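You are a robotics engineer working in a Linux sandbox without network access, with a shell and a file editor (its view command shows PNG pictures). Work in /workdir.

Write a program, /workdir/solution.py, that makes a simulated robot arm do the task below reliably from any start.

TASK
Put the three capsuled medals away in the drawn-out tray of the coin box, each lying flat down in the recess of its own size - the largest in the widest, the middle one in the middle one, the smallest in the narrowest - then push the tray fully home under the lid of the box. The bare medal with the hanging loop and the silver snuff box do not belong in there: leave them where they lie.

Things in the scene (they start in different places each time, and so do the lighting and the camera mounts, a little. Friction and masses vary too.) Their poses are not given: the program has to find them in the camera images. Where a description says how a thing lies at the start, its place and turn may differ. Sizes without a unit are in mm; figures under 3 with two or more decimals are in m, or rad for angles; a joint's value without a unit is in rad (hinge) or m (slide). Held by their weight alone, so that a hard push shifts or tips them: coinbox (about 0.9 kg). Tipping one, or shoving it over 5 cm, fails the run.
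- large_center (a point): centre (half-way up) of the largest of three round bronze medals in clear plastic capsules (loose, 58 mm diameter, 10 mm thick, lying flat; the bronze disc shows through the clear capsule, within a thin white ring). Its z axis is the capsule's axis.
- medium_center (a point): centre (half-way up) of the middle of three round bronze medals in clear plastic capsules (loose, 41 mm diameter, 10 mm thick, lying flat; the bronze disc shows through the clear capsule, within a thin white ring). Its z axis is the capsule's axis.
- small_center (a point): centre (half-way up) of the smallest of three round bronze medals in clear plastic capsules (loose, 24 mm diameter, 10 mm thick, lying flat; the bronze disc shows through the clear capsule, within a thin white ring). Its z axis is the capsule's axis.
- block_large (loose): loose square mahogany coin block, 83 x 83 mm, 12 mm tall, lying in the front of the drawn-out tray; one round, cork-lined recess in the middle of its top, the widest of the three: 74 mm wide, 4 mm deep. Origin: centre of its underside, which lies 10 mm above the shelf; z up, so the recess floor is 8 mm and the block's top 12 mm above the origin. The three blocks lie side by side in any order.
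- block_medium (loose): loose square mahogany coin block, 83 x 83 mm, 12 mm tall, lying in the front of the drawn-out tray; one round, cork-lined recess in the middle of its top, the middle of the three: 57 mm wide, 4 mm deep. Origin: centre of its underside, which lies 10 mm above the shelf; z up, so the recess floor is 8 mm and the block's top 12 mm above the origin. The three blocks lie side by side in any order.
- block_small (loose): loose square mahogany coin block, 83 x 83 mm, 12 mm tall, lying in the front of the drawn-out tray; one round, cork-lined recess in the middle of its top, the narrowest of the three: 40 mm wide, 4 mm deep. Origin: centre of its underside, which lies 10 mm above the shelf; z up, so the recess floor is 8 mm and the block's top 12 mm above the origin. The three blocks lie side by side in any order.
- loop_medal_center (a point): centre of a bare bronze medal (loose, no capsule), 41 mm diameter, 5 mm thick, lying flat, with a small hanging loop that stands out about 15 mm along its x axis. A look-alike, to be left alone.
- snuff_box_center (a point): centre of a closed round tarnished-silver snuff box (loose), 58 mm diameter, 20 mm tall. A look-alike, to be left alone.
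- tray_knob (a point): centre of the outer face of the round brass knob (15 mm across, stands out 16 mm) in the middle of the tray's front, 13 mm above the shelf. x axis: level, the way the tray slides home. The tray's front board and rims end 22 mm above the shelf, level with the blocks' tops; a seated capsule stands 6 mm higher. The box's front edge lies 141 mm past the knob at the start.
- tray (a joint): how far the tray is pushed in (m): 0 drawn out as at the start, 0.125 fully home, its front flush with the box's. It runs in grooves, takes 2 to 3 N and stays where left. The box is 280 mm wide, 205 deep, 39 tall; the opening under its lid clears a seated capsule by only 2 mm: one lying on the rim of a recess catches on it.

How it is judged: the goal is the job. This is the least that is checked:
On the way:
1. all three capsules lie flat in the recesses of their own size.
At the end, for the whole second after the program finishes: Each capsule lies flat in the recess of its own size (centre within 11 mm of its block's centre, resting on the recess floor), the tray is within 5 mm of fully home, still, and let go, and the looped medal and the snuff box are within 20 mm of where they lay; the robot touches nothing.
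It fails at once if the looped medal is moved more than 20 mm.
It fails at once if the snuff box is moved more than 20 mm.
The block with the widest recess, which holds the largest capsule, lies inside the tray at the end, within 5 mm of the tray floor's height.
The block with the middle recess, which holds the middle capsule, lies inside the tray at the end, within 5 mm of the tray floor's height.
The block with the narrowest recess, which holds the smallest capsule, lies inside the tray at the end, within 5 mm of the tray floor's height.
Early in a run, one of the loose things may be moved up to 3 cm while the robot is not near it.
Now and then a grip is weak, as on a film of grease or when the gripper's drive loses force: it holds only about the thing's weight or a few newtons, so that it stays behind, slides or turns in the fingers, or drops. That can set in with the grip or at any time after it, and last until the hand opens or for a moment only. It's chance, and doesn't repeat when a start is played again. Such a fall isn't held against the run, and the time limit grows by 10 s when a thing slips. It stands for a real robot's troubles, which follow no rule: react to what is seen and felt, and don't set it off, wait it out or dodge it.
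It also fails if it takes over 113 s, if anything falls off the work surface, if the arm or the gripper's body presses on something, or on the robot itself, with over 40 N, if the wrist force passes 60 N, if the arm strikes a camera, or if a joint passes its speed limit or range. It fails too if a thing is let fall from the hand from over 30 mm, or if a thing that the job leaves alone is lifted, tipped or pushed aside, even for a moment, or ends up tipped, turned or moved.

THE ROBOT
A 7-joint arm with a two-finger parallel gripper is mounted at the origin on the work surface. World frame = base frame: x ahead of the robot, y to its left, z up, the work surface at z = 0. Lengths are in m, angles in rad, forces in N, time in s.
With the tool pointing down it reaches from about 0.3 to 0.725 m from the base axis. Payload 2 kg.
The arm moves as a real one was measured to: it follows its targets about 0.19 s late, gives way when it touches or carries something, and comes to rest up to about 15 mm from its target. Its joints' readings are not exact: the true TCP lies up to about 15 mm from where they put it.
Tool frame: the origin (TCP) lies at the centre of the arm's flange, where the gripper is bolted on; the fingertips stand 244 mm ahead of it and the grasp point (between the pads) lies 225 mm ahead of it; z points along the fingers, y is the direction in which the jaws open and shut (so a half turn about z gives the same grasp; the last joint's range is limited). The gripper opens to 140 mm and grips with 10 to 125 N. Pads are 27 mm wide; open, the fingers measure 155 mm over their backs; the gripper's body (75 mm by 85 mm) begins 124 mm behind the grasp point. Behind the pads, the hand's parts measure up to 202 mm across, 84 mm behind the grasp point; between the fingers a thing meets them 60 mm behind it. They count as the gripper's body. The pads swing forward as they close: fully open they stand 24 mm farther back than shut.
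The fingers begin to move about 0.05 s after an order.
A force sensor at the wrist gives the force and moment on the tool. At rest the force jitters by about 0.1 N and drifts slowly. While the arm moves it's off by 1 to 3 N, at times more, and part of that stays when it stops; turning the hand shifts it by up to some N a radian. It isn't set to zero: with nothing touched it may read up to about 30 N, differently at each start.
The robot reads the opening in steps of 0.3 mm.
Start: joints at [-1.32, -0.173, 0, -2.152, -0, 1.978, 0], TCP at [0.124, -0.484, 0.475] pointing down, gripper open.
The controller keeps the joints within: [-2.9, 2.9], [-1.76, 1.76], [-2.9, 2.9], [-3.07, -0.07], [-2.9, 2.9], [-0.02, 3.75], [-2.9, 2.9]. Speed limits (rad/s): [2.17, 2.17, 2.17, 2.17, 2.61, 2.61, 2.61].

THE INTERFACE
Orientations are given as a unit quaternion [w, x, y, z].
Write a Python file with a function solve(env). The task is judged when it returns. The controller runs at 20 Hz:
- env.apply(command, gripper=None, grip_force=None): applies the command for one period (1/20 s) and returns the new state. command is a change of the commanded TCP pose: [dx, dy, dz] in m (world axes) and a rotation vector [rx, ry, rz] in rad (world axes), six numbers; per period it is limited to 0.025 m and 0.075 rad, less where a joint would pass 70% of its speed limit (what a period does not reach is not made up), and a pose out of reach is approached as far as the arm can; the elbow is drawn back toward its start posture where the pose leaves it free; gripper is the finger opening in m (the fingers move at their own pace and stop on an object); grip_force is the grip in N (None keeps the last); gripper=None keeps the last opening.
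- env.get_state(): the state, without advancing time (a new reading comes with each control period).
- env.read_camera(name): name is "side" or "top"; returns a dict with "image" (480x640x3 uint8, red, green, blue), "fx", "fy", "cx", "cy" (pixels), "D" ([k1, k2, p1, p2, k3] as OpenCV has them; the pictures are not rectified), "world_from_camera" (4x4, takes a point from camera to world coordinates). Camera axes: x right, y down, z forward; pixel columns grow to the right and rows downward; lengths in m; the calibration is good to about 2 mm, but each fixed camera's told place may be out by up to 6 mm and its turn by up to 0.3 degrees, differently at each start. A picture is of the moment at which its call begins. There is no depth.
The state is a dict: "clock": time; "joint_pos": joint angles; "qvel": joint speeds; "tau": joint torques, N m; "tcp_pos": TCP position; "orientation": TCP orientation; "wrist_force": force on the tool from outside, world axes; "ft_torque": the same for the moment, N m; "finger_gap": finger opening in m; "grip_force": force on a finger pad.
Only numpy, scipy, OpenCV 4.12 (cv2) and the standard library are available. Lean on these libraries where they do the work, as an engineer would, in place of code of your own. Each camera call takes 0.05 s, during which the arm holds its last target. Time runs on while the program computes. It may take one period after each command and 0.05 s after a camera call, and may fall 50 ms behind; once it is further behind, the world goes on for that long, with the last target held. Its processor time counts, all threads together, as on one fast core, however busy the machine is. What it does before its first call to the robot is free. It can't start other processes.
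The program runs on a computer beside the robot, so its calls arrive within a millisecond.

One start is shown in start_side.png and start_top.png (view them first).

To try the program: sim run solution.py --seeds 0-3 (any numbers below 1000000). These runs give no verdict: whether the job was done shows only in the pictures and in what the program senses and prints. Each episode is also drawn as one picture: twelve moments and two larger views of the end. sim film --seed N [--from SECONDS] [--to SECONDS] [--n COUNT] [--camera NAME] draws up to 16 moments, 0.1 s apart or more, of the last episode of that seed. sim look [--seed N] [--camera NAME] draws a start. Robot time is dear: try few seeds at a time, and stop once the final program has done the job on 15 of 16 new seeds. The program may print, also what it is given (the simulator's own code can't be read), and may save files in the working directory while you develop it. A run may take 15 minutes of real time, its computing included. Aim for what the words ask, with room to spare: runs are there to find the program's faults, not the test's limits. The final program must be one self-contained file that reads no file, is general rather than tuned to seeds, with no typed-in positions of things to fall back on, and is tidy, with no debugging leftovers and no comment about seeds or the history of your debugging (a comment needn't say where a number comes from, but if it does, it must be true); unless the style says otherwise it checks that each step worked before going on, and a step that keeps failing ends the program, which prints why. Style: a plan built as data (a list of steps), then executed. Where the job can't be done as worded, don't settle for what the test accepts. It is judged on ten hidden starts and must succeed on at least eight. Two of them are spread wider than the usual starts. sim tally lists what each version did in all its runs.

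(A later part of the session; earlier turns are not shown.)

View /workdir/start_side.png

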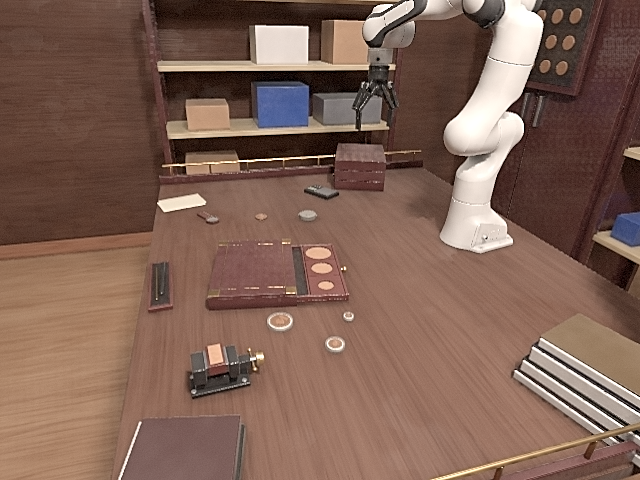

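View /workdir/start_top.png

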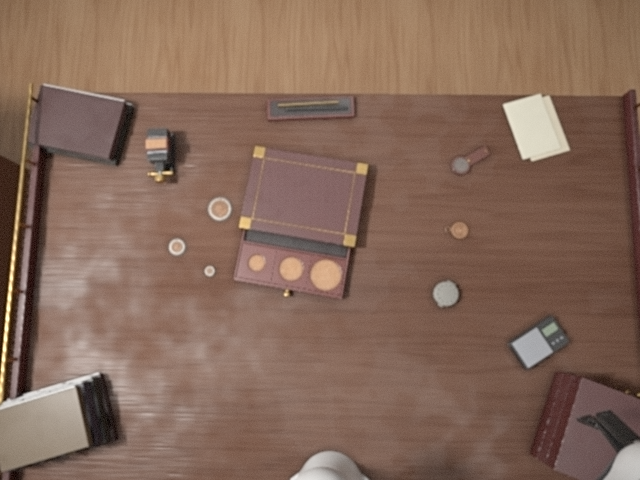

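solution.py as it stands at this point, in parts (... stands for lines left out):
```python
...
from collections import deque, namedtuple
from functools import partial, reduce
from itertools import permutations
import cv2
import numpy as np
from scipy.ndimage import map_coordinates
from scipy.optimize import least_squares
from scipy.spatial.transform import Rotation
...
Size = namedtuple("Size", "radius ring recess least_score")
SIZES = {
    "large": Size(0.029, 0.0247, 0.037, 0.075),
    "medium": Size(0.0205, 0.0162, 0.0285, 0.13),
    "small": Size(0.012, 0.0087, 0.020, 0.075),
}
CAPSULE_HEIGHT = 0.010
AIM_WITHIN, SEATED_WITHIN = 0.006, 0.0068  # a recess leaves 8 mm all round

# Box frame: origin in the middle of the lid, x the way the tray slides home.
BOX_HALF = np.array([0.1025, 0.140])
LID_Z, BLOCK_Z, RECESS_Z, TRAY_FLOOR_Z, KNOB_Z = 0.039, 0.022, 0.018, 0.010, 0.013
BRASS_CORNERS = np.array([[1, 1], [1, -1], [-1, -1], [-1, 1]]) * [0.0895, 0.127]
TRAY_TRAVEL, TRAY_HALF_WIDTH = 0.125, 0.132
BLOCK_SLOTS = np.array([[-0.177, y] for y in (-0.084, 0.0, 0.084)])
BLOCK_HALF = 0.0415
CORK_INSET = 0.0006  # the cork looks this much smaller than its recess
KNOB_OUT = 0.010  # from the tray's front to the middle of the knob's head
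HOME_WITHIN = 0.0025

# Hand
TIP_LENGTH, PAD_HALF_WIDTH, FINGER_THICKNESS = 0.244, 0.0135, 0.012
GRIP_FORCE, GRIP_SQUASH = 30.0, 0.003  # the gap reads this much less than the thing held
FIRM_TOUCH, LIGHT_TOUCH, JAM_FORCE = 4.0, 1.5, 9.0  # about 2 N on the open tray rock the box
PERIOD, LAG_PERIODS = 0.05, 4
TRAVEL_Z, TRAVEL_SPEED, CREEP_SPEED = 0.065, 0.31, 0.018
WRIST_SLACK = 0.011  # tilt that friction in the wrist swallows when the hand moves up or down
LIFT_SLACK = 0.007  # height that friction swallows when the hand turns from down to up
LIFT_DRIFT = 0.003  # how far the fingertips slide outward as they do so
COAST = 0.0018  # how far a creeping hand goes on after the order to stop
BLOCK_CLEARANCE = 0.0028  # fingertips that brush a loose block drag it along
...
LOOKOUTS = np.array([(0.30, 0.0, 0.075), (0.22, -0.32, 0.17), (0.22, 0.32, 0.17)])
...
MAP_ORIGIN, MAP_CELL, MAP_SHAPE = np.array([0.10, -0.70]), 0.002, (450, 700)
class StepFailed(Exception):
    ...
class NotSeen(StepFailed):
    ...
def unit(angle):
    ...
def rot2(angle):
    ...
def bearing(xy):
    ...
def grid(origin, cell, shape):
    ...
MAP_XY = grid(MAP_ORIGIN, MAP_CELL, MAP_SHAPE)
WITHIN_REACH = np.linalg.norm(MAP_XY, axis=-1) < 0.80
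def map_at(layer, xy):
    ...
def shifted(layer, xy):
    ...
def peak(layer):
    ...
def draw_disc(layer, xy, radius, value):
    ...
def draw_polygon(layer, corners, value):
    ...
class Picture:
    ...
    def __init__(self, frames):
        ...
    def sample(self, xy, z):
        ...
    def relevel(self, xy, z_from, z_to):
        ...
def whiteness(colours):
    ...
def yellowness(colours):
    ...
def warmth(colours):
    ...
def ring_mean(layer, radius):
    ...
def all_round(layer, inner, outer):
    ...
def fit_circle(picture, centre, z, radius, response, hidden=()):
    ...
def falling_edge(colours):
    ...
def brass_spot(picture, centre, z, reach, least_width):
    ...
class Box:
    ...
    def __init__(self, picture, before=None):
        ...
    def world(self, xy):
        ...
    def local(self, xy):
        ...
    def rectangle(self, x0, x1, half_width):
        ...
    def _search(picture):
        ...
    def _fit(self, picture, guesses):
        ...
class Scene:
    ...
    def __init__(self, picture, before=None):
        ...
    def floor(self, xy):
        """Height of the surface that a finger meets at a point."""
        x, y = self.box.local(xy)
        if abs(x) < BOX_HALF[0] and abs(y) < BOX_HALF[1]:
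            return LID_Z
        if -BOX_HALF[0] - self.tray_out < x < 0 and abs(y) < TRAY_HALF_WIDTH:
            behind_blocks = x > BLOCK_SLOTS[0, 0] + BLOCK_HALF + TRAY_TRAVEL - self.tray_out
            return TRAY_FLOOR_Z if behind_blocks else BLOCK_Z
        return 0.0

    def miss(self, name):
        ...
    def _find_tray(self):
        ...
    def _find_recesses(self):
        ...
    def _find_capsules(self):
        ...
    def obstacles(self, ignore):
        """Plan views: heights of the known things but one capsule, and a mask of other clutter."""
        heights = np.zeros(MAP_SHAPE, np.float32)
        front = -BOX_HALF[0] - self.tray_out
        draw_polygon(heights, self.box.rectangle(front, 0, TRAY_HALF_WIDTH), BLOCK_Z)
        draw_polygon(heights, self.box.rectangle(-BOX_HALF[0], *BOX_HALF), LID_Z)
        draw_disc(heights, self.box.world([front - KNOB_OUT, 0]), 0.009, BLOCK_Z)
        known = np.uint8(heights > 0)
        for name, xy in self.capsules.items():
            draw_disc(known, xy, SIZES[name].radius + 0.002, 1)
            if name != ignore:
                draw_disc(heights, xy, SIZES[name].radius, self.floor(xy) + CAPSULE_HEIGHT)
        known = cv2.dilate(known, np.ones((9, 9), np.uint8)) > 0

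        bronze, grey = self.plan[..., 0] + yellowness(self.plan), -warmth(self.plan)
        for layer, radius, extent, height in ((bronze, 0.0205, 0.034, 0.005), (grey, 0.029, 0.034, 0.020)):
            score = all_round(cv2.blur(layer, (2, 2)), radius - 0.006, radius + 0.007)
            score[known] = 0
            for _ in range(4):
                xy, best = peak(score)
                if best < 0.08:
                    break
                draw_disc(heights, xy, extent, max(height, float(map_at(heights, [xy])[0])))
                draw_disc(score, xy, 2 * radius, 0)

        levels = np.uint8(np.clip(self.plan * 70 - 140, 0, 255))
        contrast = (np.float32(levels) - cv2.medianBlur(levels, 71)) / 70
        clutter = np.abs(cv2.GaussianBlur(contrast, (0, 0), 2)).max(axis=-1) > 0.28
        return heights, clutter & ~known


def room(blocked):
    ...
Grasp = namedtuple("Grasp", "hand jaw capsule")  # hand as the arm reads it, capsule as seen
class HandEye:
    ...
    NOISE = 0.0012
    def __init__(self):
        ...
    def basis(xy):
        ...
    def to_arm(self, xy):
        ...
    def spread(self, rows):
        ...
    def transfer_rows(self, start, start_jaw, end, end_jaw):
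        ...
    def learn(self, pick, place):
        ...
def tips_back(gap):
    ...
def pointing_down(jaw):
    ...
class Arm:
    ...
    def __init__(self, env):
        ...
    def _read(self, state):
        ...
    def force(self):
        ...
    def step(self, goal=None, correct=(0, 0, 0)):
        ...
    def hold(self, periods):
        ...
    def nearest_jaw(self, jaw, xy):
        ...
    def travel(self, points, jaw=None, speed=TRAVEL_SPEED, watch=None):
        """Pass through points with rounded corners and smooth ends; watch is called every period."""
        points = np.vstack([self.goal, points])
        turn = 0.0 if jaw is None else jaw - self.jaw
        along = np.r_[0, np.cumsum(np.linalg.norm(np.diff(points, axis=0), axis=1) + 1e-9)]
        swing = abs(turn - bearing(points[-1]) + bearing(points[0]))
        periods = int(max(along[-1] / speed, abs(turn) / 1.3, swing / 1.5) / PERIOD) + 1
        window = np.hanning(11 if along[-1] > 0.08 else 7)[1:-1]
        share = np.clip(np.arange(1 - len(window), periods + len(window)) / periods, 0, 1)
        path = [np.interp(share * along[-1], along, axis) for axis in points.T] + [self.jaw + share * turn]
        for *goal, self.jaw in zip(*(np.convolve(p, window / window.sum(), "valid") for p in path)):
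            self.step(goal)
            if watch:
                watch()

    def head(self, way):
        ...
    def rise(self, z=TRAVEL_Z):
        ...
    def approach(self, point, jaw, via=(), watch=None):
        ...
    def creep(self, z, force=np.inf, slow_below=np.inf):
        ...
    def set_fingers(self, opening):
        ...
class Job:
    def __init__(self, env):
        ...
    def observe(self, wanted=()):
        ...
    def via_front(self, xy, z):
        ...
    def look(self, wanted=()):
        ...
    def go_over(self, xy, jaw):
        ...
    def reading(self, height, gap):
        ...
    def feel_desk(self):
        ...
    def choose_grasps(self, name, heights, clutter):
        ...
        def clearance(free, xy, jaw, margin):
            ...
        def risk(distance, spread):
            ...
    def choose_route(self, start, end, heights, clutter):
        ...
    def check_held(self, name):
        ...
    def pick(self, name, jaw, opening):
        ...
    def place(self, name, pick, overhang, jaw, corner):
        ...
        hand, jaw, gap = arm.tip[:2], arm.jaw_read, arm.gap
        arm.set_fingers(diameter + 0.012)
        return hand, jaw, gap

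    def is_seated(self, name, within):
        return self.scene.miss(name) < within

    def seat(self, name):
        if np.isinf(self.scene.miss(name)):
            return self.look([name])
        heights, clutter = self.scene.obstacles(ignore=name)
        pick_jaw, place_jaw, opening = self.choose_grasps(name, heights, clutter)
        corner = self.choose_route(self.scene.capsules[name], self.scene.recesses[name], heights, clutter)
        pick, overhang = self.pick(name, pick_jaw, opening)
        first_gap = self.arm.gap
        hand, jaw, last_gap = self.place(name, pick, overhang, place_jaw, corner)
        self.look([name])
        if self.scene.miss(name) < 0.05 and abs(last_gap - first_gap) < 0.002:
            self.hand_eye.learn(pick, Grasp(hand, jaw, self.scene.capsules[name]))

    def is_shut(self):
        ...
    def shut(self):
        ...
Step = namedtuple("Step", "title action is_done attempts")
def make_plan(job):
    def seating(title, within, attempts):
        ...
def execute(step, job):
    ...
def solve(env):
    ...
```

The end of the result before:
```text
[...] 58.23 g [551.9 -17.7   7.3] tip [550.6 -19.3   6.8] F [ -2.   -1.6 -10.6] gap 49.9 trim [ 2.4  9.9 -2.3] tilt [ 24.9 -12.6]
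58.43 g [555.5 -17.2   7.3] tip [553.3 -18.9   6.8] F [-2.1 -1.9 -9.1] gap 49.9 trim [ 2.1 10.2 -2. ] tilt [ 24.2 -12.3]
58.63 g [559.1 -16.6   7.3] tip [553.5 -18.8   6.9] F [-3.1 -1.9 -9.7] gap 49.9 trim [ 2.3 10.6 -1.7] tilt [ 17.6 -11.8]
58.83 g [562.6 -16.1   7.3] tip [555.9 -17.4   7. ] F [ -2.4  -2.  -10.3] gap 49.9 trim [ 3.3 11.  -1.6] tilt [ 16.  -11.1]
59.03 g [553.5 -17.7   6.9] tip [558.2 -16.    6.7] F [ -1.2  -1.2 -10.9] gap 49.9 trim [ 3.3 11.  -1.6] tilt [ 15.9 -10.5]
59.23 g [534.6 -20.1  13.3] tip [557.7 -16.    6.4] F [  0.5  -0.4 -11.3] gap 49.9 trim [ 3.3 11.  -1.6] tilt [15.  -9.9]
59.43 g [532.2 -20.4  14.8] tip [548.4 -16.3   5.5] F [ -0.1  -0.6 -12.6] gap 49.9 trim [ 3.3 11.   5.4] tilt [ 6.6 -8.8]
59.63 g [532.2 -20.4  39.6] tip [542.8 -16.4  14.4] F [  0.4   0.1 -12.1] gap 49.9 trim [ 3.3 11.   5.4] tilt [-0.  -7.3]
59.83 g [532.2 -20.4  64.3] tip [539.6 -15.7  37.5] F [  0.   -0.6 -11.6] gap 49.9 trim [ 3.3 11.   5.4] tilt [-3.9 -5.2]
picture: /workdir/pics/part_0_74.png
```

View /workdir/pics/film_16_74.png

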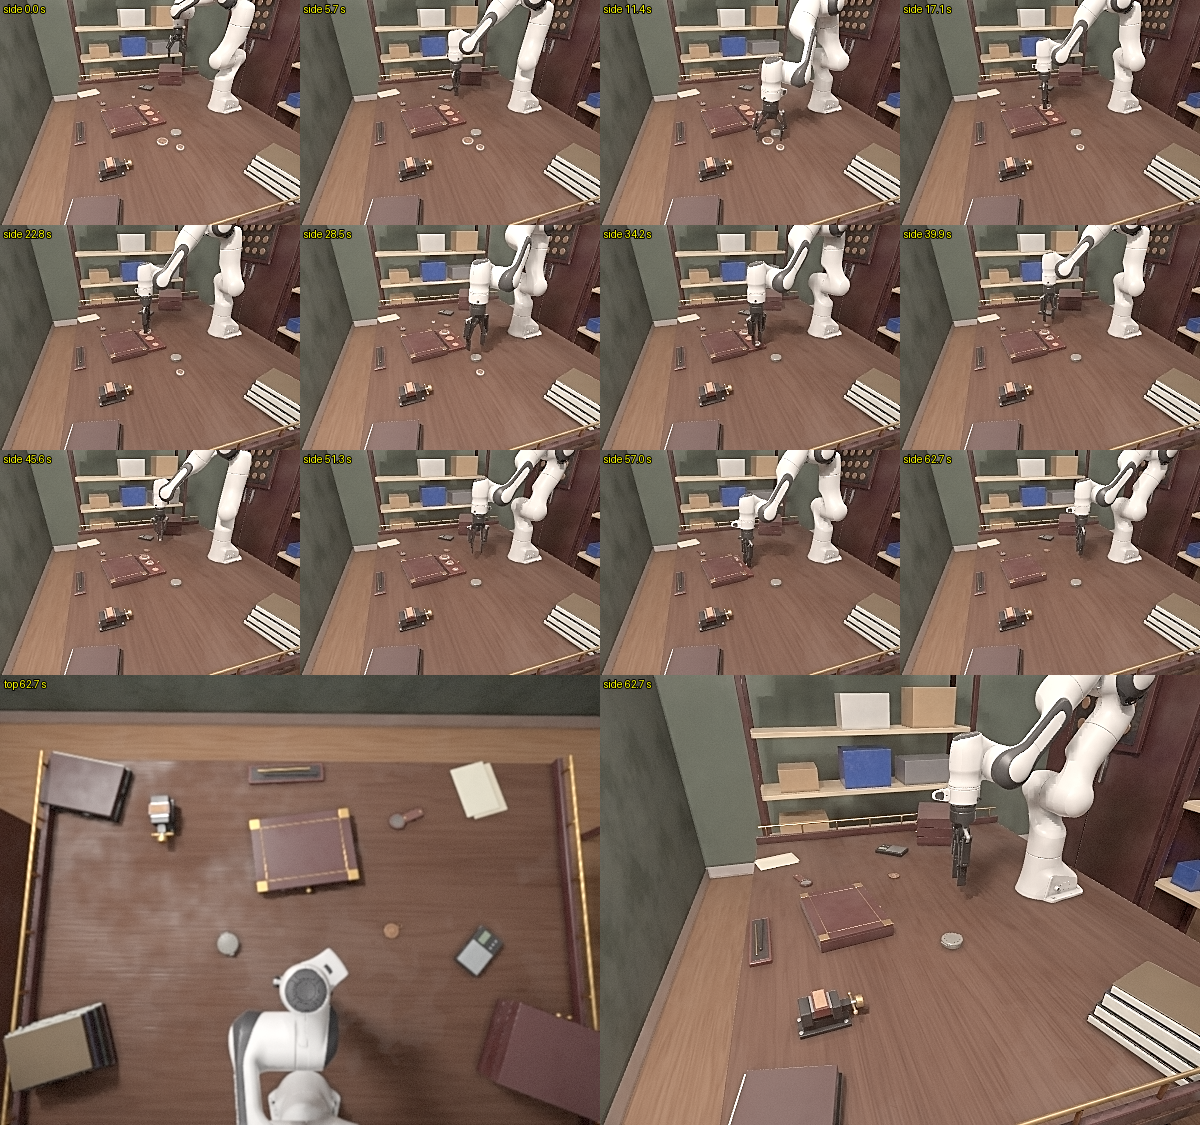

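```bash
cd /workdir; python3 - <<'E'
s=open('solution.py').read()
def rep(a,b):
    global s
    assert s.count(a)==1,a
    s=s.replace(a,b)
rep("abs(turn) / 1.3, swing / 1.5","abs(turn) / 1.2, swing / 1.3")
rep("BLOCK_HALF = 0.0415\n","BLOCKS_END = 0.090  # from the tray's front to the gap behind the blocks\n")
rep("TRAY_TRAVEL, TRAY_HALF_WIDTH = 0.125, 0.132","TRAY_TRAVEL, TRAY_HALF_WIDTH, TRAY_RIM = 0.125, 0.132, 0.006")
rep('''        if -BOX_HALF[0] - self.tray_out < x < 0 and abs(y) < TRAY_HALF_WIDTH:
            behind_blocks = x > BLOCK_SLOTS[0, 0] + BLOCK_HALF + TRAY_TRAVEL - self.tray_out
            return TRAY_FLOOR_Z if behind_blocks else BLOCK_Z
''','''        front = -BOX_HALF[0] - self.tray_out
        if front < x < 0 and abs(y) < TRAY_HALF_WIDTH:
            return TRAY_FLOOR_Z if x > front + BLOCKS_END else BLOCK_Z
''')
rep('''        draw_polygon(heights, self.box.rectangle(-BOX''','''        draw_polygon(heights, self.box.rectangle(front + BLOCKS_END, 0, TRAY_HALF_WIDTH - TRAY_RIM), TRAY_FLOOR_Z)
        draw_polygon(heights, self.box.rectangle(-BOX''')
rep('''        bronze, grey = ''','''        # The bare medal and the snuff box, along with anything that looks like them.
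        bronze, grey = ''')
rep('''    def seat(self, name):
''','''    def seat(self, name):
        """Move a capsule to its recess from wherever it lies, and look at the result."""
''')
open('solution.py','w').write(s)
E
cat solution.py; awk 'length>112' solution.py
```

```text
"""Seat three capsuled medals in the tray of a coin box, then push the tray home.

Things are located with the top camera while the arm is drawn back; heights are found by
touch. Camera and arm disagree by more than a recess forgives, so every capsule that is set
down and then seen again also serves to measure that disagreement (see HandEye).
"""
from collections import deque, namedtuple
from functools import partial, reduce
from itertools import permutations

import cv2
import numpy as np
from scipy.ndimage import map_coordinates
from scipy.optimize import least_squares
from scipy.spatial.transform import Rotation

# Capsules: outer radius, mid radius of the white ring, radius of the matching recess, and the
# least score that counts as a sighting (highest for the size of the bare medal).
Size = namedtuple("Size", "radius ring recess least_score")
SIZES = {
    "large": Size(0.029, 0.0247, 0.037, 0.075),
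    "medium": Size(0.0205, 0.0162, 0.0285, 0.13),
    "small": Size(0.012, 0.0087, 0.020, 0.075),
}
CAPSULE_HEIGHT = 0.010
AIM_WITHIN, SEATED_WITHIN = 0.006, 0.0068  # a recess leaves 8 mm all round

# Box frame: origin in the middle of the lid, x the way the tray slides home.
BOX_HALF = np.array([0.1025, 0.140])
LID_Z, BLOCK_Z, RECESS_Z, TRAY_FLOOR_Z, KNOB_Z = 0.039, 0.022, 0.018, 0.010, 0.013
BRASS_CORNERS = np.array([[1, 1], [1, -1], [-1, -1], [-1, 1]]) * [0.0895, 0.127]
TRAY_TRAVEL, TRAY_HALF_WIDTH, TRAY_RIM = 0.125, 0.132, 0.006
BLOCK_SLOTS = np.array([[-0.177, y] for y in (-0.084, 0.0, 0.084)])
BLOCKS_END = 0.090  # from the tray's front to the gap behind the blocks
CORK_INSET = 0.0006  # the cork looks this much smaller than its recess
KNOB_OUT = 0.010  # from the tray's front to the middle of the knob's head
HOME_WITHIN = 0.0025

# Hand
TIP_LENGTH, PAD_HALF_WIDTH, FINGER_THICKNESS = 0.244, 0.0135, 0.012
GRIP_FORCE, GRIP_SQUASH = 30.0, 0.003  # the gap reads this much less than the thing held
FIRM_TOUCH, LIGHT_TOUCH, JAM_FORCE = 4.0, 1.5, 9.0  # about 2 N on the open tray rock the box
PERIOD, LAG_PERIODS = 0.05, 4
TRAVEL_Z, TRAVEL_SPEED, CREEP_SPEED = 0.065, 0.31, 0.018
WRIST_SLACK = 0.011  # tilt that friction in the wrist swallows when the hand moves up or down
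LIFT_SLACK = 0.007  # height that friction swallows when the hand turns from down to up
LIFT_DRIFT = 0.003  # how far the fingertips slide outward as they do so
COAST = 0.0018  # how far a creeping hand goes on after the order to stop
BLOCK_CLEARANCE = 0.0028  # fingertips that brush a loose block drag it along
# Fingertip places at which the arm hides little from the top camera, best first.
LOOKOUTS = np.array([(0.30, 0.0, 0.075), (0.22, -0.32, 0.17), (0.22, 0.32, 0.17)])

# Plan view of the desk; rows run along x, columns along y.
MAP_ORIGIN, MAP_CELL, MAP_SHAPE = np.array([0.10, -0.70]), 0.002, (450, 700)


class StepFailed(Exception):
    """An attempt went wrong; the message says how."""


class NotSeen(StepFailed):
    """Something was not found in the picture."""


def unit(angle):
    return np.stack([np.cos(angle), np.sin(angle)], axis=-1)


def rot2(angle):
    return np.array([unit(angle), unit(angle + np.pi / 2)]).T


def bearing(xy):
    return np.arctan2(xy[1], xy[0])


def grid(origin, cell, shape):
    return origin + cell * np.moveaxis(np.indices(shape), 0, -1)


MAP_XY = grid(MAP_ORIGIN, MAP_CELL, MAP_SHAPE)
WITHIN_REACH = np.linalg.norm(MAP_XY, axis=-1) < 0.80


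def map_at(layer, xy):
    """Values of a plan-view layer at world points."""
    cells = np.moveaxis((np.asarray(xy) - MAP_ORIGIN) / MAP_CELL, -1, 0)
    return map_coordinates(layer, cells, order=1, mode="nearest")


def shifted(layer, xy):
    """A plan-view layer in which each cell holds the value found xy away from it."""
    rows, cols = layer.shape
    return cv2.getRectSubPix(layer, (cols, rows),
                             ((cols - 1) / 2 + xy[1] / MAP_CELL, (rows - 1) / 2 + xy[0] / MAP_CELL))


def peak(layer):
    cell = np.unravel_index(np.argmax(layer), layer.shape)
    return MAP_XY[cell], float(layer[cell])


def draw_disc(layer, xy, radius, value):
    row, col = np.round((xy - MAP_ORIGIN) / MAP_CELL).astype(int)
    cv2.circle(layer, (int(col), int(row)), round(radius / MAP_CELL), value, -1)


def draw_polygon(layer, corners, value):
    cells = np.round((corners - MAP_ORIGIN) / MAP_CELL).astype(np.int32)
    cv2.fillConvexPoly(layer, np.ascontiguousarray(cells[:, ::-1]), value)


# ---------------------------------------------------------------- seeing

class Picture:
    """The mean of some frames of one camera, sampled at world points."""

    def __init__(self, frames):
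        self.image = np.mean([f["image"] for f in frames], axis=0, dtype=np.float32)
        self.camera = frames[0]
        self.pose = np.asarray(self.camera["world_from_camera"])

    def sample(self, xy, z):
        """Log colours at a 2-D array of points on the level z."""
        cam, turn = self.camera, self.pose[:3, :3]
        ray = (xy - self.pose[:2, 3]) @ turn[:2] + (z - self.pose[2, 3]) * turn[2]
        u, v = ray[..., 0] / ray[..., 2], ray[..., 1] / ray[..., 2]
        k1, k2, p1, p2, k3 = cam["D"]
        r2 = u * u + v * v
        gain = 1 + r2 * (k1 + r2 * (k2 + r2 * k3))
        col = cam["cx"] + cam["fx"] * (u * gain + 2 * p1 * u * v + p2 * (r2 + 2 * u * u))
        row = cam["cy"] + cam["fy"] * (v * gain + 2 * p2 * u * v + p1 * (r2 + 2 * v * v))
        rgb = cv2.remap(self.image, np.float32(col), np.float32(row), cv2.INTER_CUBIC,
                        borderMode=cv2.BORDER_REPLICATE)
        return np.log(np.maximum(rgb, 0) + 10)

    def relevel(self, xy, z_from, z_to):
        """Where the line of sight through a point on one level meets another level."""
        eye = self.pose[:3, 3]
        return eye[:2] + (xy - eye[:2]) * (eye[2] - z_to) / (eye[2] - z_from)


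def whiteness(colours):
    return np.ascontiguousarray(colours[..., 2])


def yellowness(colours):
    return colours[..., 1] - colours[..., 2]


def warmth(colours):
    return colours[..., 0] - colours[..., 2]


def ring_mean(layer, radius):
    rays = unit(np.arange(8) * np.pi / 4)
    return sum(shifted(layer, radius * ray) for ray in rays) / len(rays)


def all_round(layer, inner, outer):
    """How surely, in every direction, a layer is higher at the inner radius than at the outer."""
    total, squares, rays = 0, 0, unit(np.arange(12) * np.pi / 6)
    for ray in rays:
        step = shifted(layer, inner * ray) - shifted(layer, outer * ray)
        total, squares = total + step, squares + step * step
    mean = total / len(rays)
    return mean - np.sqrt(np.maximum(squares / len(rays) - mean * mean, 0))


def fit_circle(picture, centre, z, radius, response, hidden=()):
    """Centre of the circle along which response(colours on rays) peaks, clear of hidden discs."""
    rays = unit(np.linspace(0, 2 * np.pi, 48, endpoint=False))
    radii = radius + np.linspace(-0.004, 0.004, 33)
    for _ in range(3):
        xy = centre + rays[:, None] * radii[:, None]
        clear = np.ones(xy.shape[:2], bool)
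        for middle, extent in hidden:
            clear &= np.linalg.norm(xy - middle, axis=-1) > extent
        best = np.argmax(np.where(clear, response(picture.sample(xy, z)), -np.inf), axis=1)
        points = xy[np.arange(len(rays)), best][clear[:, len(radii) // 2 - 6]]
        if len(points) < len(rays) // 4:
            break
        centre = least_squares(lambda c: np.linalg.norm(points - c, axis=1) - radius, centre,
                               loss="cauchy", f_scale=0.001, x_scale=0.001, ftol=1e-3).x
    return centre


def falling_edge(colours):
    return -cv2.Sobel(cv2.blur(colours[..., 0] + colours[..., 1], (9, 1)), -1, 1, 0)


def brass_spot(picture, centre, z, reach, least_width):
    """Centroid and contrast of the yellow patch near a point, without lines under a width in mm."""
    cells = round(2 * reach / 0.001) + 1
    xy = grid(centre - reach, 0.001, (cells, cells))
    colours = np.exp(picture.sample(xy, z))
    gold = cv2.GaussianBlur(yellowness(colours), (0, 0), 1.5)
    gold -= np.median(gold)
    core = cv2.morphologyEx(gold, cv2.MORPH_OPEN, np.ones((least_width, least_width), np.uint8))
    weight = np.clip(core / max(core.max(), 1e-6) - 0.35, 0, 0.3) + 1e-9
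    return np.tensordot(weight, xy, 2) / weight.sum(), core.max()


class Box:
    """Pose of the coin box, from the four brass corners of its lid."""

    def __init__(self, picture, before=None):
        if before is None or not self._fit(picture, before.world(BRASS_CORNERS)):
            if not self._fit(picture, self._search(picture)):
                raise NotSeen("the coin box is not to be seen")

    def world(self, xy):
        return self.centre + np.asarray(xy) @ rot2(self.angle).T

    def local(self, xy):
        return (xy - self.centre) @ rot2(self.angle)

    def rectangle(self, x0, x1, half_width):
        return self.world([[x0, -half_width], [x1, -half_width], [x1, half_width], [x0, half_width]])

    @staticmethod
    def _search(picture):
        gold = yellowness(picture.sample(MAP_XY, LID_Z))
        gold = cv2.blur(gold, (9, 9)) - cv2.blur(gold, (31, 31))
        found = []
        for angle in np.radians(np.arange(-75, 76, 2.5)):
            corners = BRASS_CORNERS @ rot2(angle).T
            centre, score = peak(reduce(np.minimum, (shifted(gold, c) for c in corners)))
            found.append((score, centre + corners))
        return max(found, key=lambda f: f[0])[1]

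    def _fit(self, picture, guesses):
        spots, contrasts = zip(*(brass_spot(picture, g, LID_Z, 0.024, 7) for g in guesses))
        self.centre = np.mean(spots, axis=0)
        moments = (spots - self.centre).T @ BRASS_CORNERS
        self.angle = np.arctan2(moments[1, 0] - moments[0, 1], np.trace(moments))
        return min(contrasts) > 7 and np.abs(self.world(BRASS_CORNERS) - spots).max() < 0.006


class Scene:
    """What one picture from the top camera shows."""

    def __init__(self, picture, before=None):
        self.picture = picture
        self.box = Box(picture, before and before.box)
        self.tray_out = self._find_tray()
        self.plan = picture.sample(MAP_XY, CAPSULE_HEIGHT / 2)
        self.recesses, self.capsules = {}, {}
        self.slots = before and before.slots
        if self.tray_out > TRAY_TRAVEL - 0.03:
            self.capsules = self._find_capsules()
            self.recesses = self._find_recesses()

    def floor(self, xy):
        """Height of the surface that a finger meets at a point."""
        x, y = self.box.local(xy)
        if abs(x) < BOX_HALF[0] and abs(y) < BOX_HALF[1]:
            return LID_Z
        front = -BOX_HALF[0] - self.tray_out
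        if front < x < 0 and abs(y) < TRAY_HALF_WIDTH:
            return TRAY_FLOOR_Z if x > front + BLOCKS_END else BLOCK_Z
        return 0.0

    def miss(self, name):
        """Distance of a capsule from the middle of its recess."""
        if name not in self.capsules or name not in self.recesses:
            return np.inf
        return np.linalg.norm(self.capsules[name] - self.recesses[name])

    def _find_tray(self):
        """How far the tray stands out of the box, from its knob."""
        outs = np.arange(-0.004, TRAY_TRAVEL + 0.008, 0.001)
        across = np.arange(-0.020, 0.0205, 0.001)
        strip = np.stack(np.meshgrid(-BOX_HALF[0] - KNOB_OUT - outs, across, indexing="ij"), axis=-1)
        gold = cv2.blur(yellowness(np.exp(self.picture.sample(self.box.world(strip), KNOB_Z))), (7, 7))
        middle = len(across) // 2
        score = gold[:, middle] - np.maximum(gold[:, middle - 14], gold[:, middle + 14])
        knob, contrast = brass_spot(self.picture, self.box.world(strip[np.argmax(score), middle]),
                                    KNOB_Z, 0.013, 3)
        if contrast < 5:
            raise NotSeen("the tray's knob is not to be seen")
        return -self.box.local(knob)[0] - BOX_HALF[0] - KNOB_OUT

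    def _find_recesses(self):
        """Find the cork discs. Which lies in which slot is settled while the tray is still empty."""
        z = (BLOCK_Z + RECESS_Z) / 2
        rays = unit(np.linspace(0, 2 * np.pi, 32, endpoint=False))
        slots = BLOCK_SLOTS + [TRAY_TRAVEL - self.tray_out, 0]
        shifts = grid(np.array([-0.008, -0.006]), 0.002, (22, 7)).reshape(-1, 2)
        found = {}
        for index, slot in enumerate(slots):
            centres = self.box.world(slot + shifts)
            for name, size in SIZES.items():
                inner, outer = (self.picture.sample(centres[:, None] + (size.recess + d) * rays, z)
                                for d in (-0.003, 0.003))
                scores = np.percentile((inner - outer)[..., :2].mean(axis=-1), 35, axis=1)
                found[name, index] = scores.max(), centres[np.argmax(scores)]
        if self.slots is None:
            self.slots = max(permutations(range(3)), key=lambda o: sum(found[k][0] for k in zip(SIZES, o)))
        hidden = [(xy, SIZES[name].radius + 0.003) for name, xy in self.capsules.items()]
        recesses = {}
        for name, index in zip(SIZES, self.slots):
            score, centre = found[name, index]
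            if score > 0.04:
                radius = SIZES[name].recess - CORK_INSET
                recesses[name] = fit_circle(self.picture, centre, z, radius, falling_edge, hidden)
        return recesses

    def _find_capsules(self):
        """A capsule is a white ring of the right size round a bronze middle."""
        white, warm, z = whiteness(self.plan), warmth(self.plan), CAPSULE_HEIGHT / 2
        searched, capsules = np.float32(WITHIN_REACH), {}
        for name, size in SIZES.items():
            inside, rim_warmth = max(size.ring - 0.009, 0.002), ring_mean(warm, size.ring)
            signs = (all_round(white, size.ring, size.ring + 0.0075),
                     ring_mean(white, size.ring) - ring_mean(white, inside),
                     ring_mean(warm, inside) - rim_warmth)
            score = np.cbrt(np.prod(np.maximum(signs, 0), axis=0))
            xy, best = peak(score * searched * np.clip((0.40 - rim_warmth) / 0.15, 0, 1))
            if best < size.least_score:
                continue
            draw_disc(searched, xy, size.radius, 0)
            xy = fit_circle(self.picture, xy, z, size.ring, whiteness)
            floor = self.floor(self.picture.relevel(xy, z, BLOCK_Z))
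            capsules[name] = self.picture.relevel(xy, z, z + (RECESS_Z if floor == BLOCK_Z else floor))
        return capsules

    def obstacles(self, ignore):
        """Plan views: heights of the known things but one capsule, and a mask of other clutter."""
        heights = np.zeros(MAP_SHAPE, np.float32)
        front = -BOX_HALF[0] - self.tray_out
        draw_polygon(heights, self.box.rectangle(front, 0, TRAY_HALF_WIDTH), BLOCK_Z)
        draw_polygon(heights, self.box.rectangle(front + BLOCKS_END, 0, TRAY_HALF_WIDTH - TRAY_RIM), TRAY_FLOOR_Z)
        draw_polygon(heights, self.box.rectangle(-BOX_HALF[0], *BOX_HALF), LID_Z)
< truncated lines 335-518 >
        way, speed, felt = np.sign(z - self.tip[2]), 0.0, False
        self.head(way)
        while way * (z - self.tip[2]) > COAST and way * (self.goal[2] - self.tip[2]) < 0.04 and not felt:
            speed = min(speed + 0.02, np.clip(2.5 * (self.tip[2] - slow_below), CREEP_SPEED, 0.08))
            self.step(self.goal + [0, 0, way * speed * PERIOD], correct=(1, 1, 0))
            shaking = 0.0 if self.tip[2] < slow_below else 2.0
            felt = self.force()[2] - np.median(self.forces, axis=0)[2] > force + shaking
        lead = way * (speed * LAG_PERIODS * PERIOD + 0.001 * felt)
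        self.trim[2] += self.goal[2] - lead - self.tip[2]
        self.goal = np.r_[self.goal[:2], self.tip[2]]
        self.recent.extend([self.goal] * LAG_PERIODS)
        self.step()
        return felt

    def set_fingers(self, opening):
        """Move the fingers and wait until they stop."""
        self.opening = opening
        gaps = deque(maxlen=3)
        self.hold(2)
        for _ in range(30):
            self.step()
            gaps.append(self.gap)
            if len(gaps) == gaps.maxlen and np.ptp(gaps) < 0.0005:
                break


# ---------------------------------------------------------------- the job

class Job:
    def __init__(self, env):
        self.env, self.arm, self.hand_eye = env, Arm(env), HandEye()
        self.scene = None
        self.desk_z = None  # height that the arm reads with shut tips on the desk by the tray
        self.failed_jaws = {name: [] for name in SIZES}

    def observe(self, wanted=()):
        frames = [self.env.read_camera("top") for _ in range(3)]
        self.scene = Scene(Picture(frames), self.scene)
        for name in wanted:
            if np.isinf(self.scene.miss(name)):
                raise NotSeen(f"the {name} capsule or its recess is not to be seen")

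    def via_front(self, xy, z):
        """A way point that keeps sideways swings away from the base, where they throw the elbow out."""
        return [] if abs(bearing(xy)) < 0.3 else [[*(0.42 * unit(bearing(xy) / 3)), z]]

    def look(self, wanted=()):
        """Draw the arm back and take in the scene, from another lookout if something is hidden."""
        arm, (home, *others) = self.arm, LOOKOUTS
        arm.rise()
        # At these angles the housing on the wrist does not hang over the tray.
        jaws = np.clip(arm.jaw, *np.radians([[-215, 10], [-100, 35]]))
        arm.travel([*self.via_front(arm.goal, arm.goal[2]), home], jaws[np.argmin(np.abs(jaws - arm.jaw))])
        arm.hold(2)
        try:
            return self.observe(wanted)
        except NotSeen as failure:
            problem = failure
        for lookout in others:
            jaw, front = arm.jaw, [0.40, 0.0, lookout[2]]
            arm.travel([front, lookout], jaw + bearing(lookout))
            arm.hold(2)
            try:
                return self.observe(wanted)
            except NotSeen as failure:
                problem = failure
            finally:
                arm.travel([front, [*front[:2], home[2]]], jaw)
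        raise problem

    def go_over(self, xy, jaw):
        """Bring the empty hand over a place that the camera has shown."""
        target, z = self.hand_eye.to_arm(xy), self.desk_z + TRAVEL_Z
        if self.arm.approach([*target, z], jaw, self.via_front(target, z)) > 0.008:
            raise StepFailed("the arm does not reach its target")

    def reading(self, height, gap):
        """What the arm reads when fingertips this far apart are at a height."""
        return self.desk_z + height - tips_back(gap)

    def feel_desk(self):
        """Touch the bare desk near the tray, so that the tray itself need never be pressed on."""
        arm, scene = self.arm, self.scene
        heights, clutter = scene.obstacles(ignore=None)
        tray = scene.box.world(BLOCK_SLOTS[1])
        cost = (np.linalg.norm(MAP_XY - tray, axis=-1)
                + 2 * np.abs(np.linalg.norm(MAP_XY, axis=-1) - np.linalg.norm(tray))
                + 20 * np.maximum(0.075 - room(heights > 0), 0) + 10 * np.maximum(0.06 - room(clutter), 0))
        spot, _ = peak(-cost)
        arm.opening = 0.0
        arc = [[*(0.48 * unit(b)), z] for b, z in
               zip(np.linspace(bearing(arm.goal), bearing(spot), 4)[1:-1], (arm.goal[2], 0.12))]
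        arm.approach([*spot, TRAVEL_Z], arm.nearest_jaw(bearing(spot) - np.pi / 2, spot), arc)
        if not arm.creep(-0.03, FIRM_TOUCH, slow_below=0.018):
            raise StepFailed("the desk was not felt")
        self.desk_z = arm.goal[2]
        self.look(SIZES)

    def choose_grasps(self, name, heights, clutter):
        """Jaw angles for picking and placing, and the opening, that leave most room for error."""
        scene, eye, radius = self.scene, self.hand_eye, SIZES[name].radius
        start, end = scene.capsules[name], scene.recesses[name]
        jaws = np.radians(np.arange(0, 180, 7.5))

        def clearance(free, xy, jaw, margin):
            along = radius + np.linspace(0, margin + FINGER_THICKNESS, 5)
            across = np.linspace(-PAD_HALF_WIDTH, PAD_HALF_WIDTH, 5)
            footprint = np.stack(np.meshgrid(np.r_[along, -along], across), axis=-1)
            return map_at(free, xy + footprint @ rot2(jaw).T).min()

        def risk(distance, spread):
            return np.exp(-distance / (0.6 * spread + 0.001))

        floor = scene.floor(start)
        free, uncluttered = room(heights > floor + 0.003), room(clutter & (floor == 0))
        spread = eye.spread(eye.basis(start))
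        picks = []
        for jaw in jaws:
            along = eye.spread(unit(jaw) @ eye.basis(start))
            cost, margin = min((risk(m, along) + 0.5 * m + risk(clearance(free, start, jaw, m), spread)
                                + 0.3 * risk(clearance(uncluttered, start, jaw, m), spread), m)
                               for m in np.arange(0.008, 0.027, 0.003))
            cost += sum(0.1 * np.cos(jaw - failed) ** 2 for failed in self.failed_jaws[name])
            picks.append((cost, self.arm.nearest_jaw(jaw, start), margin))

        free, spread = room(heights > BLOCK_Z + 0.003), eye.spread(eye.basis(end))
        place_risks = [risk(clearance(free, end, jaw, 0.006), spread) for jaw in jaws]
        options = []
        for pick_cost, pick_jaw, margin in picks:
            for place_risk, jaw in zip(place_risks, jaws):
                turn = (jaw - pick_jaw + np.pi / 2) % np.pi - np.pi / 2
                if abs(pick_jaw + turn + np.pi / 2 - bearing(end)) > 2.5:
                    continue
                if eye.rows:
                    aim = 20 * eye.spread(eye.transfer_rows(start, pick_jaw, end, pick_jaw + turn))
                else:
                    aim = 0.2 * np.cos(turn) ** 2  # a quarter turn shows the error in both directions
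                effort = 0.004 * (abs(pick_jaw - self.arm.jaw) + abs(turn))
                options.append((pick_cost + place_risk + aim + effort, pick_jaw, pick_jaw + turn, margin))
        _, pick_jaw, place_jaw, margin = min(options)
        return pick_jaw, place_jaw, 2 * (radius + margin)

    def choose_route(self, start, end, heights, clutter):
        """A corner for the carry that keeps it off places where a dropped capsule would do harm."""
        hazard = np.float32(room((heights > 0) & (heights != np.float32(BLOCK_Z)) | clutter) < 0.035)
        corners = (start + end) / 2 + grid(np.array([-0.2, -0.2]), 0.025, (17, 17)).reshape(-1, 2)
        share = np.linspace(0, 1, 25)[:, None, None]
        cost = 0
        for point in (start, end):
            leg = point + share * (corners - point)
            reach = np.linalg.norm(leg, axis=-1)
            toll = 1 + 4 * map_at(hazard, leg) + 50 * ((reach < 0.32) | (reach > 0.70))
            cost = cost + toll.mean(axis=0) * np.linalg.norm(corners - point, axis=1)
        return corners[np.argmin(cost)]

    def check_held(self, name):
        if self.arm.gap < 0.004:
            raise StepFailed(f"the {name} capsule slipped from the fingers")

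    def pick(self, name, jaw, opening):
        """Grip a capsule; returns the grasp and how far the capsule hangs below the fingertips."""
        arm, xy, diameter = self.arm, self.scene.capsules[name], 2 * SIZES[name].radius
        floor = self.scene.floor(xy)
        self.failed_jaws[name].append(jaw)
        arm.opening = opening
        if floor in (BLOCK_Z, TRAY_FLOOR_Z):
            self.go_over(xy, jaw)
            level = self.reading(floor + BLOCK_CLEARANCE, diameter)
            arm.creep(level, LIGHT_TOUCH, slow_below=level + 0.010)
            underside = self.reading(min(floor, RECESS_Z), diameter)
        else:
            self.go_over(xy - LIFT_DRIFT * unit(bearing(xy)), jaw)
            expected = self.reading(floor, opening)
            if not arm.creep(expected - 0.02, FIRM_TOUCH, slow_below=expected + 0.008):
                raise StepFailed("the desk was not felt")
            if arm.goal[2] > expected + 0.012:
                raise StepFailed(f"a finger met something on the way down to the {name} capsule")
            underside = arm.goal[2] + tips_back(opening) - tips_back(diameter)
            arm.creep(underside + 0.0018)
        arm.set_fingers(0.0)
        if not -0.009 < arm.gap + GRIP_SQUASH - diameter < 0.005:
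            gap = arm.gap
            arm.set_fingers(gap + 0.012)
            raise StepFailed(f"the fingers closed to {gap * 1e3:.0f} mm, not on the {name} capsule")
        self.failed_jaws[name].clear()
        return Grasp(arm.tip[:2], arm.jaw_read, xy), arm.tip[2] - underside

    def place(self, name, pick, overhang, jaw, corner):
        """Carry the held capsule to its recess and let it go just above the cork."""
        arm, eye, diameter = self.arm, self.hand_eye, 2 * SIZES[name].radius
        off_centre = (eye.to_arm(pick.capsule) - pick.hand) @ unit(pick.jaw + np.pi / 2)
        across = unit(pick.jaw + jaw - arm.jaw + np.pi / 2)
        target = eye.to_arm(self.scene.recesses[name]) - off_centre * across
        level = max(self.reading(LID_Z + 0.018, diameter), arm.goal[2] + 0.015)
        via = [[*corner, level]] if np.linalg.norm(target - pick.hand) > 0.04 else []
        arm.rise(level)
        arm.approach([*target, level], jaw, via, watch=partial(self.check_held, name))
        self.check_held(name)
        # Until the hand-eye error is known the capsule may well come down on the rim.
        underside = RECESS_Z + 0.002 if eye.rows else BLOCK_Z + 0.0005
        release = self.reading(max(underside + overhang, BLOCK_Z + BLOCK_CLEARANCE), diameter)
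        arm.creep(release, LIGHT_TOUCH, slow_below=release + 0.010)
        for _ in range(12):
            if np.linalg.norm((arm.goal - arm.tip)[:2]) < 0.0015:
                break
            arm.step(correct=(1, 1, 0))
        self.check_held(name)
        hand, jaw, gap = arm.tip[:2], arm.jaw_read, arm.gap
        arm.set_fingers(diameter + 0.012)
        return hand, jaw, gap

    def is_seated(self, name, within):
        return self.scene.miss(name) < within

    def seat(self, name):
        """Move a capsule to its recess from wherever it lies, and look at the result."""
        if np.isinf(self.scene.miss(name)):
            return self.look([name])
        heights, clutter = self.scene.obstacles(ignore=name)
        pick_jaw, place_jaw, opening = self.choose_grasps(name, heights, clutter)
        corner = self.choose_route(self.scene.capsules[name], self.scene.recesses[name], heights, clutter)
        pick, overhang = self.pick(name, pick_jaw, opening)
        first_gap = self.arm.gap
        hand, jaw, last_gap = self.place(name, pick, overhang, place_jaw, corner)
        self.look([name])
        if self.scene.miss(name) < 0.05 and abs(last_gap - first_gap) < 0.002:
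            self.hand_eye.learn(pick, Grasp(hand, jaw, self.scene.capsules[name]))

    def is_shut(self):
        return self.scene.tray_out < HOME_WITHIN

    def shut(self):
        """Push on the tray's front with one finger on each side of the knob."""
        arm, box = self.arm, self.scene.box
        home, ahead = -BOX_HALF[0] - PAD_HALF_WIDTH, unit(box.angle)
        start = box.world([home - self.scene.tray_out - 0.020, 0])
        end = self.hand_eye.to_arm(box.world([home + 0.002, 0]))
        arm.opening = 0.05
        self.go_over(start, arm.nearest_jaw(box.angle + np.pi / 2, start))
        z = self.reading(0.006, arm.opening)
        if arm.creep(z, FIRM_TOUCH, slow_below=z + 0.006) and arm.goal[2] > z + 0.006:
            raise StepFailed("a finger met something in front of the tray")
        idle, speed = np.median(arm.forces, axis=0), 0.0
        line = (end - arm.goal[:2]) / np.linalg.norm(end - arm.goal[:2])
        while (end - arm.tip[:2]) @ ahead > 0 and (end - arm.goal[:2]) @ ahead > -0.02:
            speed = min(speed + 0.003, np.clip(3 * ((end - arm.goal[:2]) @ ahead - 0.01), 0.018, 0.05))
            arm.step(arm.goal + [*(speed * PERIOD * line), 0], correct=(0.5, 0.5, 1))
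            if (idle - arm.force())[:2] @ ahead > JAM_FORCE:
                break
        arm.step([*arm.tip[:2], z])
        arm.travel([[*(arm.tip[:2] - 0.025 * ahead), z + 0.008]], speed=0.15)
        self.look()


Step = namedtuple("Step", "title action is_done attempts")


def make_plan(job):
    def seating(title, within, attempts):
        return [Step(title.format(name), partial(job.seat, name), partial(job.is_seated, name, within),
                     attempts) for name in SIZES]

    return [
        Step("find the box", job.observe, lambda: job.scene is not None, 2),
        Step("feel the height of the desk", job.feel_desk, lambda: job.desk_z is not None, 2),
        *seating("seat the {} capsule", AIM_WITHIN, 6),
        *seating("keep the {} capsule seated", SEATED_WITHIN, 2),
        Step("push the tray home", job.shut, job.is_shut, 3),
    ]


def execute(step, job):
    """Try a step until its check holds; returns why it was given up, or None."""
    reason = "its check does not hold"
    for _ in range(step.attempts):
        if step.is_done():
            return None
        try:
            step.action()
            reason = "its check does not hold"
        except StepFailed as failure:
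            if isinstance(failure, NotSeen) and str(failure) == reason:
                return reason
            reason = str(failure)
            print(f"{step.title}: {reason}")
            try:
                job.look()
            except StepFailed as second:
                return f"{reason}, and then {second}"
    return None if step.is_done() else reason


def solve(env):
    cv2.setNumThreads(1)
    job = Job(env)
    for step in make_plan(job):
        reason = execute(step, job)
        if reason:
            print(f"Stopped, could not {step.title}: {reason}")
            return
    print("The three capsules are seated and the tray is home.")
        draw_polygon(heights, self.box.rectangle(front + BLOCKS_END, 0, TRAY_HALF_WIDTH - TRAY_RIM), TRAY_FLOOR_Z)
```

```bash
cd /workdir; python3 - <<'E'
s=open('solution.py').read()
def rep(a,b):
    global s
    assert s.count(a)==1,a
    s=s.replace(a,b)
rep('''        draw_polygon(heights, self.box.rectangle(front + BLOCKS_END, 0, TRAY_HALF_WIDTH - TRAY_RIM), TRAY_FLOOR_Z)
''','''        gap = self.box.rectangle(front + BLOCKS_END, 0, TRAY_HALF_WIDTH - TRAY_RIM)
        draw_polygon(heights, gap, TRAY_FLOOR_Z)
''')
rep('''        arm.creep(release, LIGHT_TOUCH, slow_below=release + 0.010)
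''','''        if arm.creep(release, LIGHT_TOUCH, slow_below=release + 0.010) and arm.goal[2] > release + 0.005:
            arm.hold(LAG_PERIODS)  # a jolt can feel like a touch: make sure before letting go up here
            arm.creep(release, LIGHT_TOUCH)
''')
rep("        points = xy[np.arange(len(rays)), best][clear[:, len(radii) // 2 - 6]]\n","        usable = clear[:, np.searchsorted(radii, radius - 0.0016)]\n        points = xy[np.arange(len(rays)), best][usable]\n")
rep('''let it go just above the cork."""''','''let it go just above the cork.

        Returns the hand's place, jaw angle and finger gap at the moment of letting go.
        """''')
open('solution.py','w').write(s)
E
sim run solution.py --seeds 1001-1004
```

```text
seed 1001: ran (54.83 s, 0.93 s of it while the program computed)
  peaks (forces smoothed over 0.04 s; joint_speed as a share of its limit): {'wrist_N': 9.21, 'joint_speed': 0.54}
  printed:
    The three capsules are seated and the tray is home.
seed 1002: ran (55.93 s, 1.02 s of it while the program computed)
  peaks (forces smoothed over 0.04 s; joint_speed as a share of its limit): {'wrist_N': 9.68, 'joint_speed': 0.56}
  printed:
    The three capsules are seated and the tray is home.
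seed 1003: ran (62.78 s, 0.92 s of it while the program computed)
  peaks (forces smoothed over 0.04 s; joint_speed as a share of its limit): {'wrist_N': 7.36, 'joint_speed': 0.54}
  printed:
    The three capsules are seated and the tray is home.
seed 1004: ran (64.96 s, 0.81 s of it while the program computed)
  peaks (forces smoothed over 0.04 s; joint_speed as a share of its limit): {'wrist_N': 6.37, 'joint_speed': 0.54}
  printed:
    The three capsules are seated and the tray is home.
seed 1001 drawn, picture: /workdir/pics/film_20_1001.png
seed 1002 drawn, picture: /workdir/pics/film_20_1002.png
seed 1003 drawn, picture: /workdir/pics/film_20_1003.png
seed 1004 drawn, picture: /workdir/pics/film_20_1004.png
4 run
```

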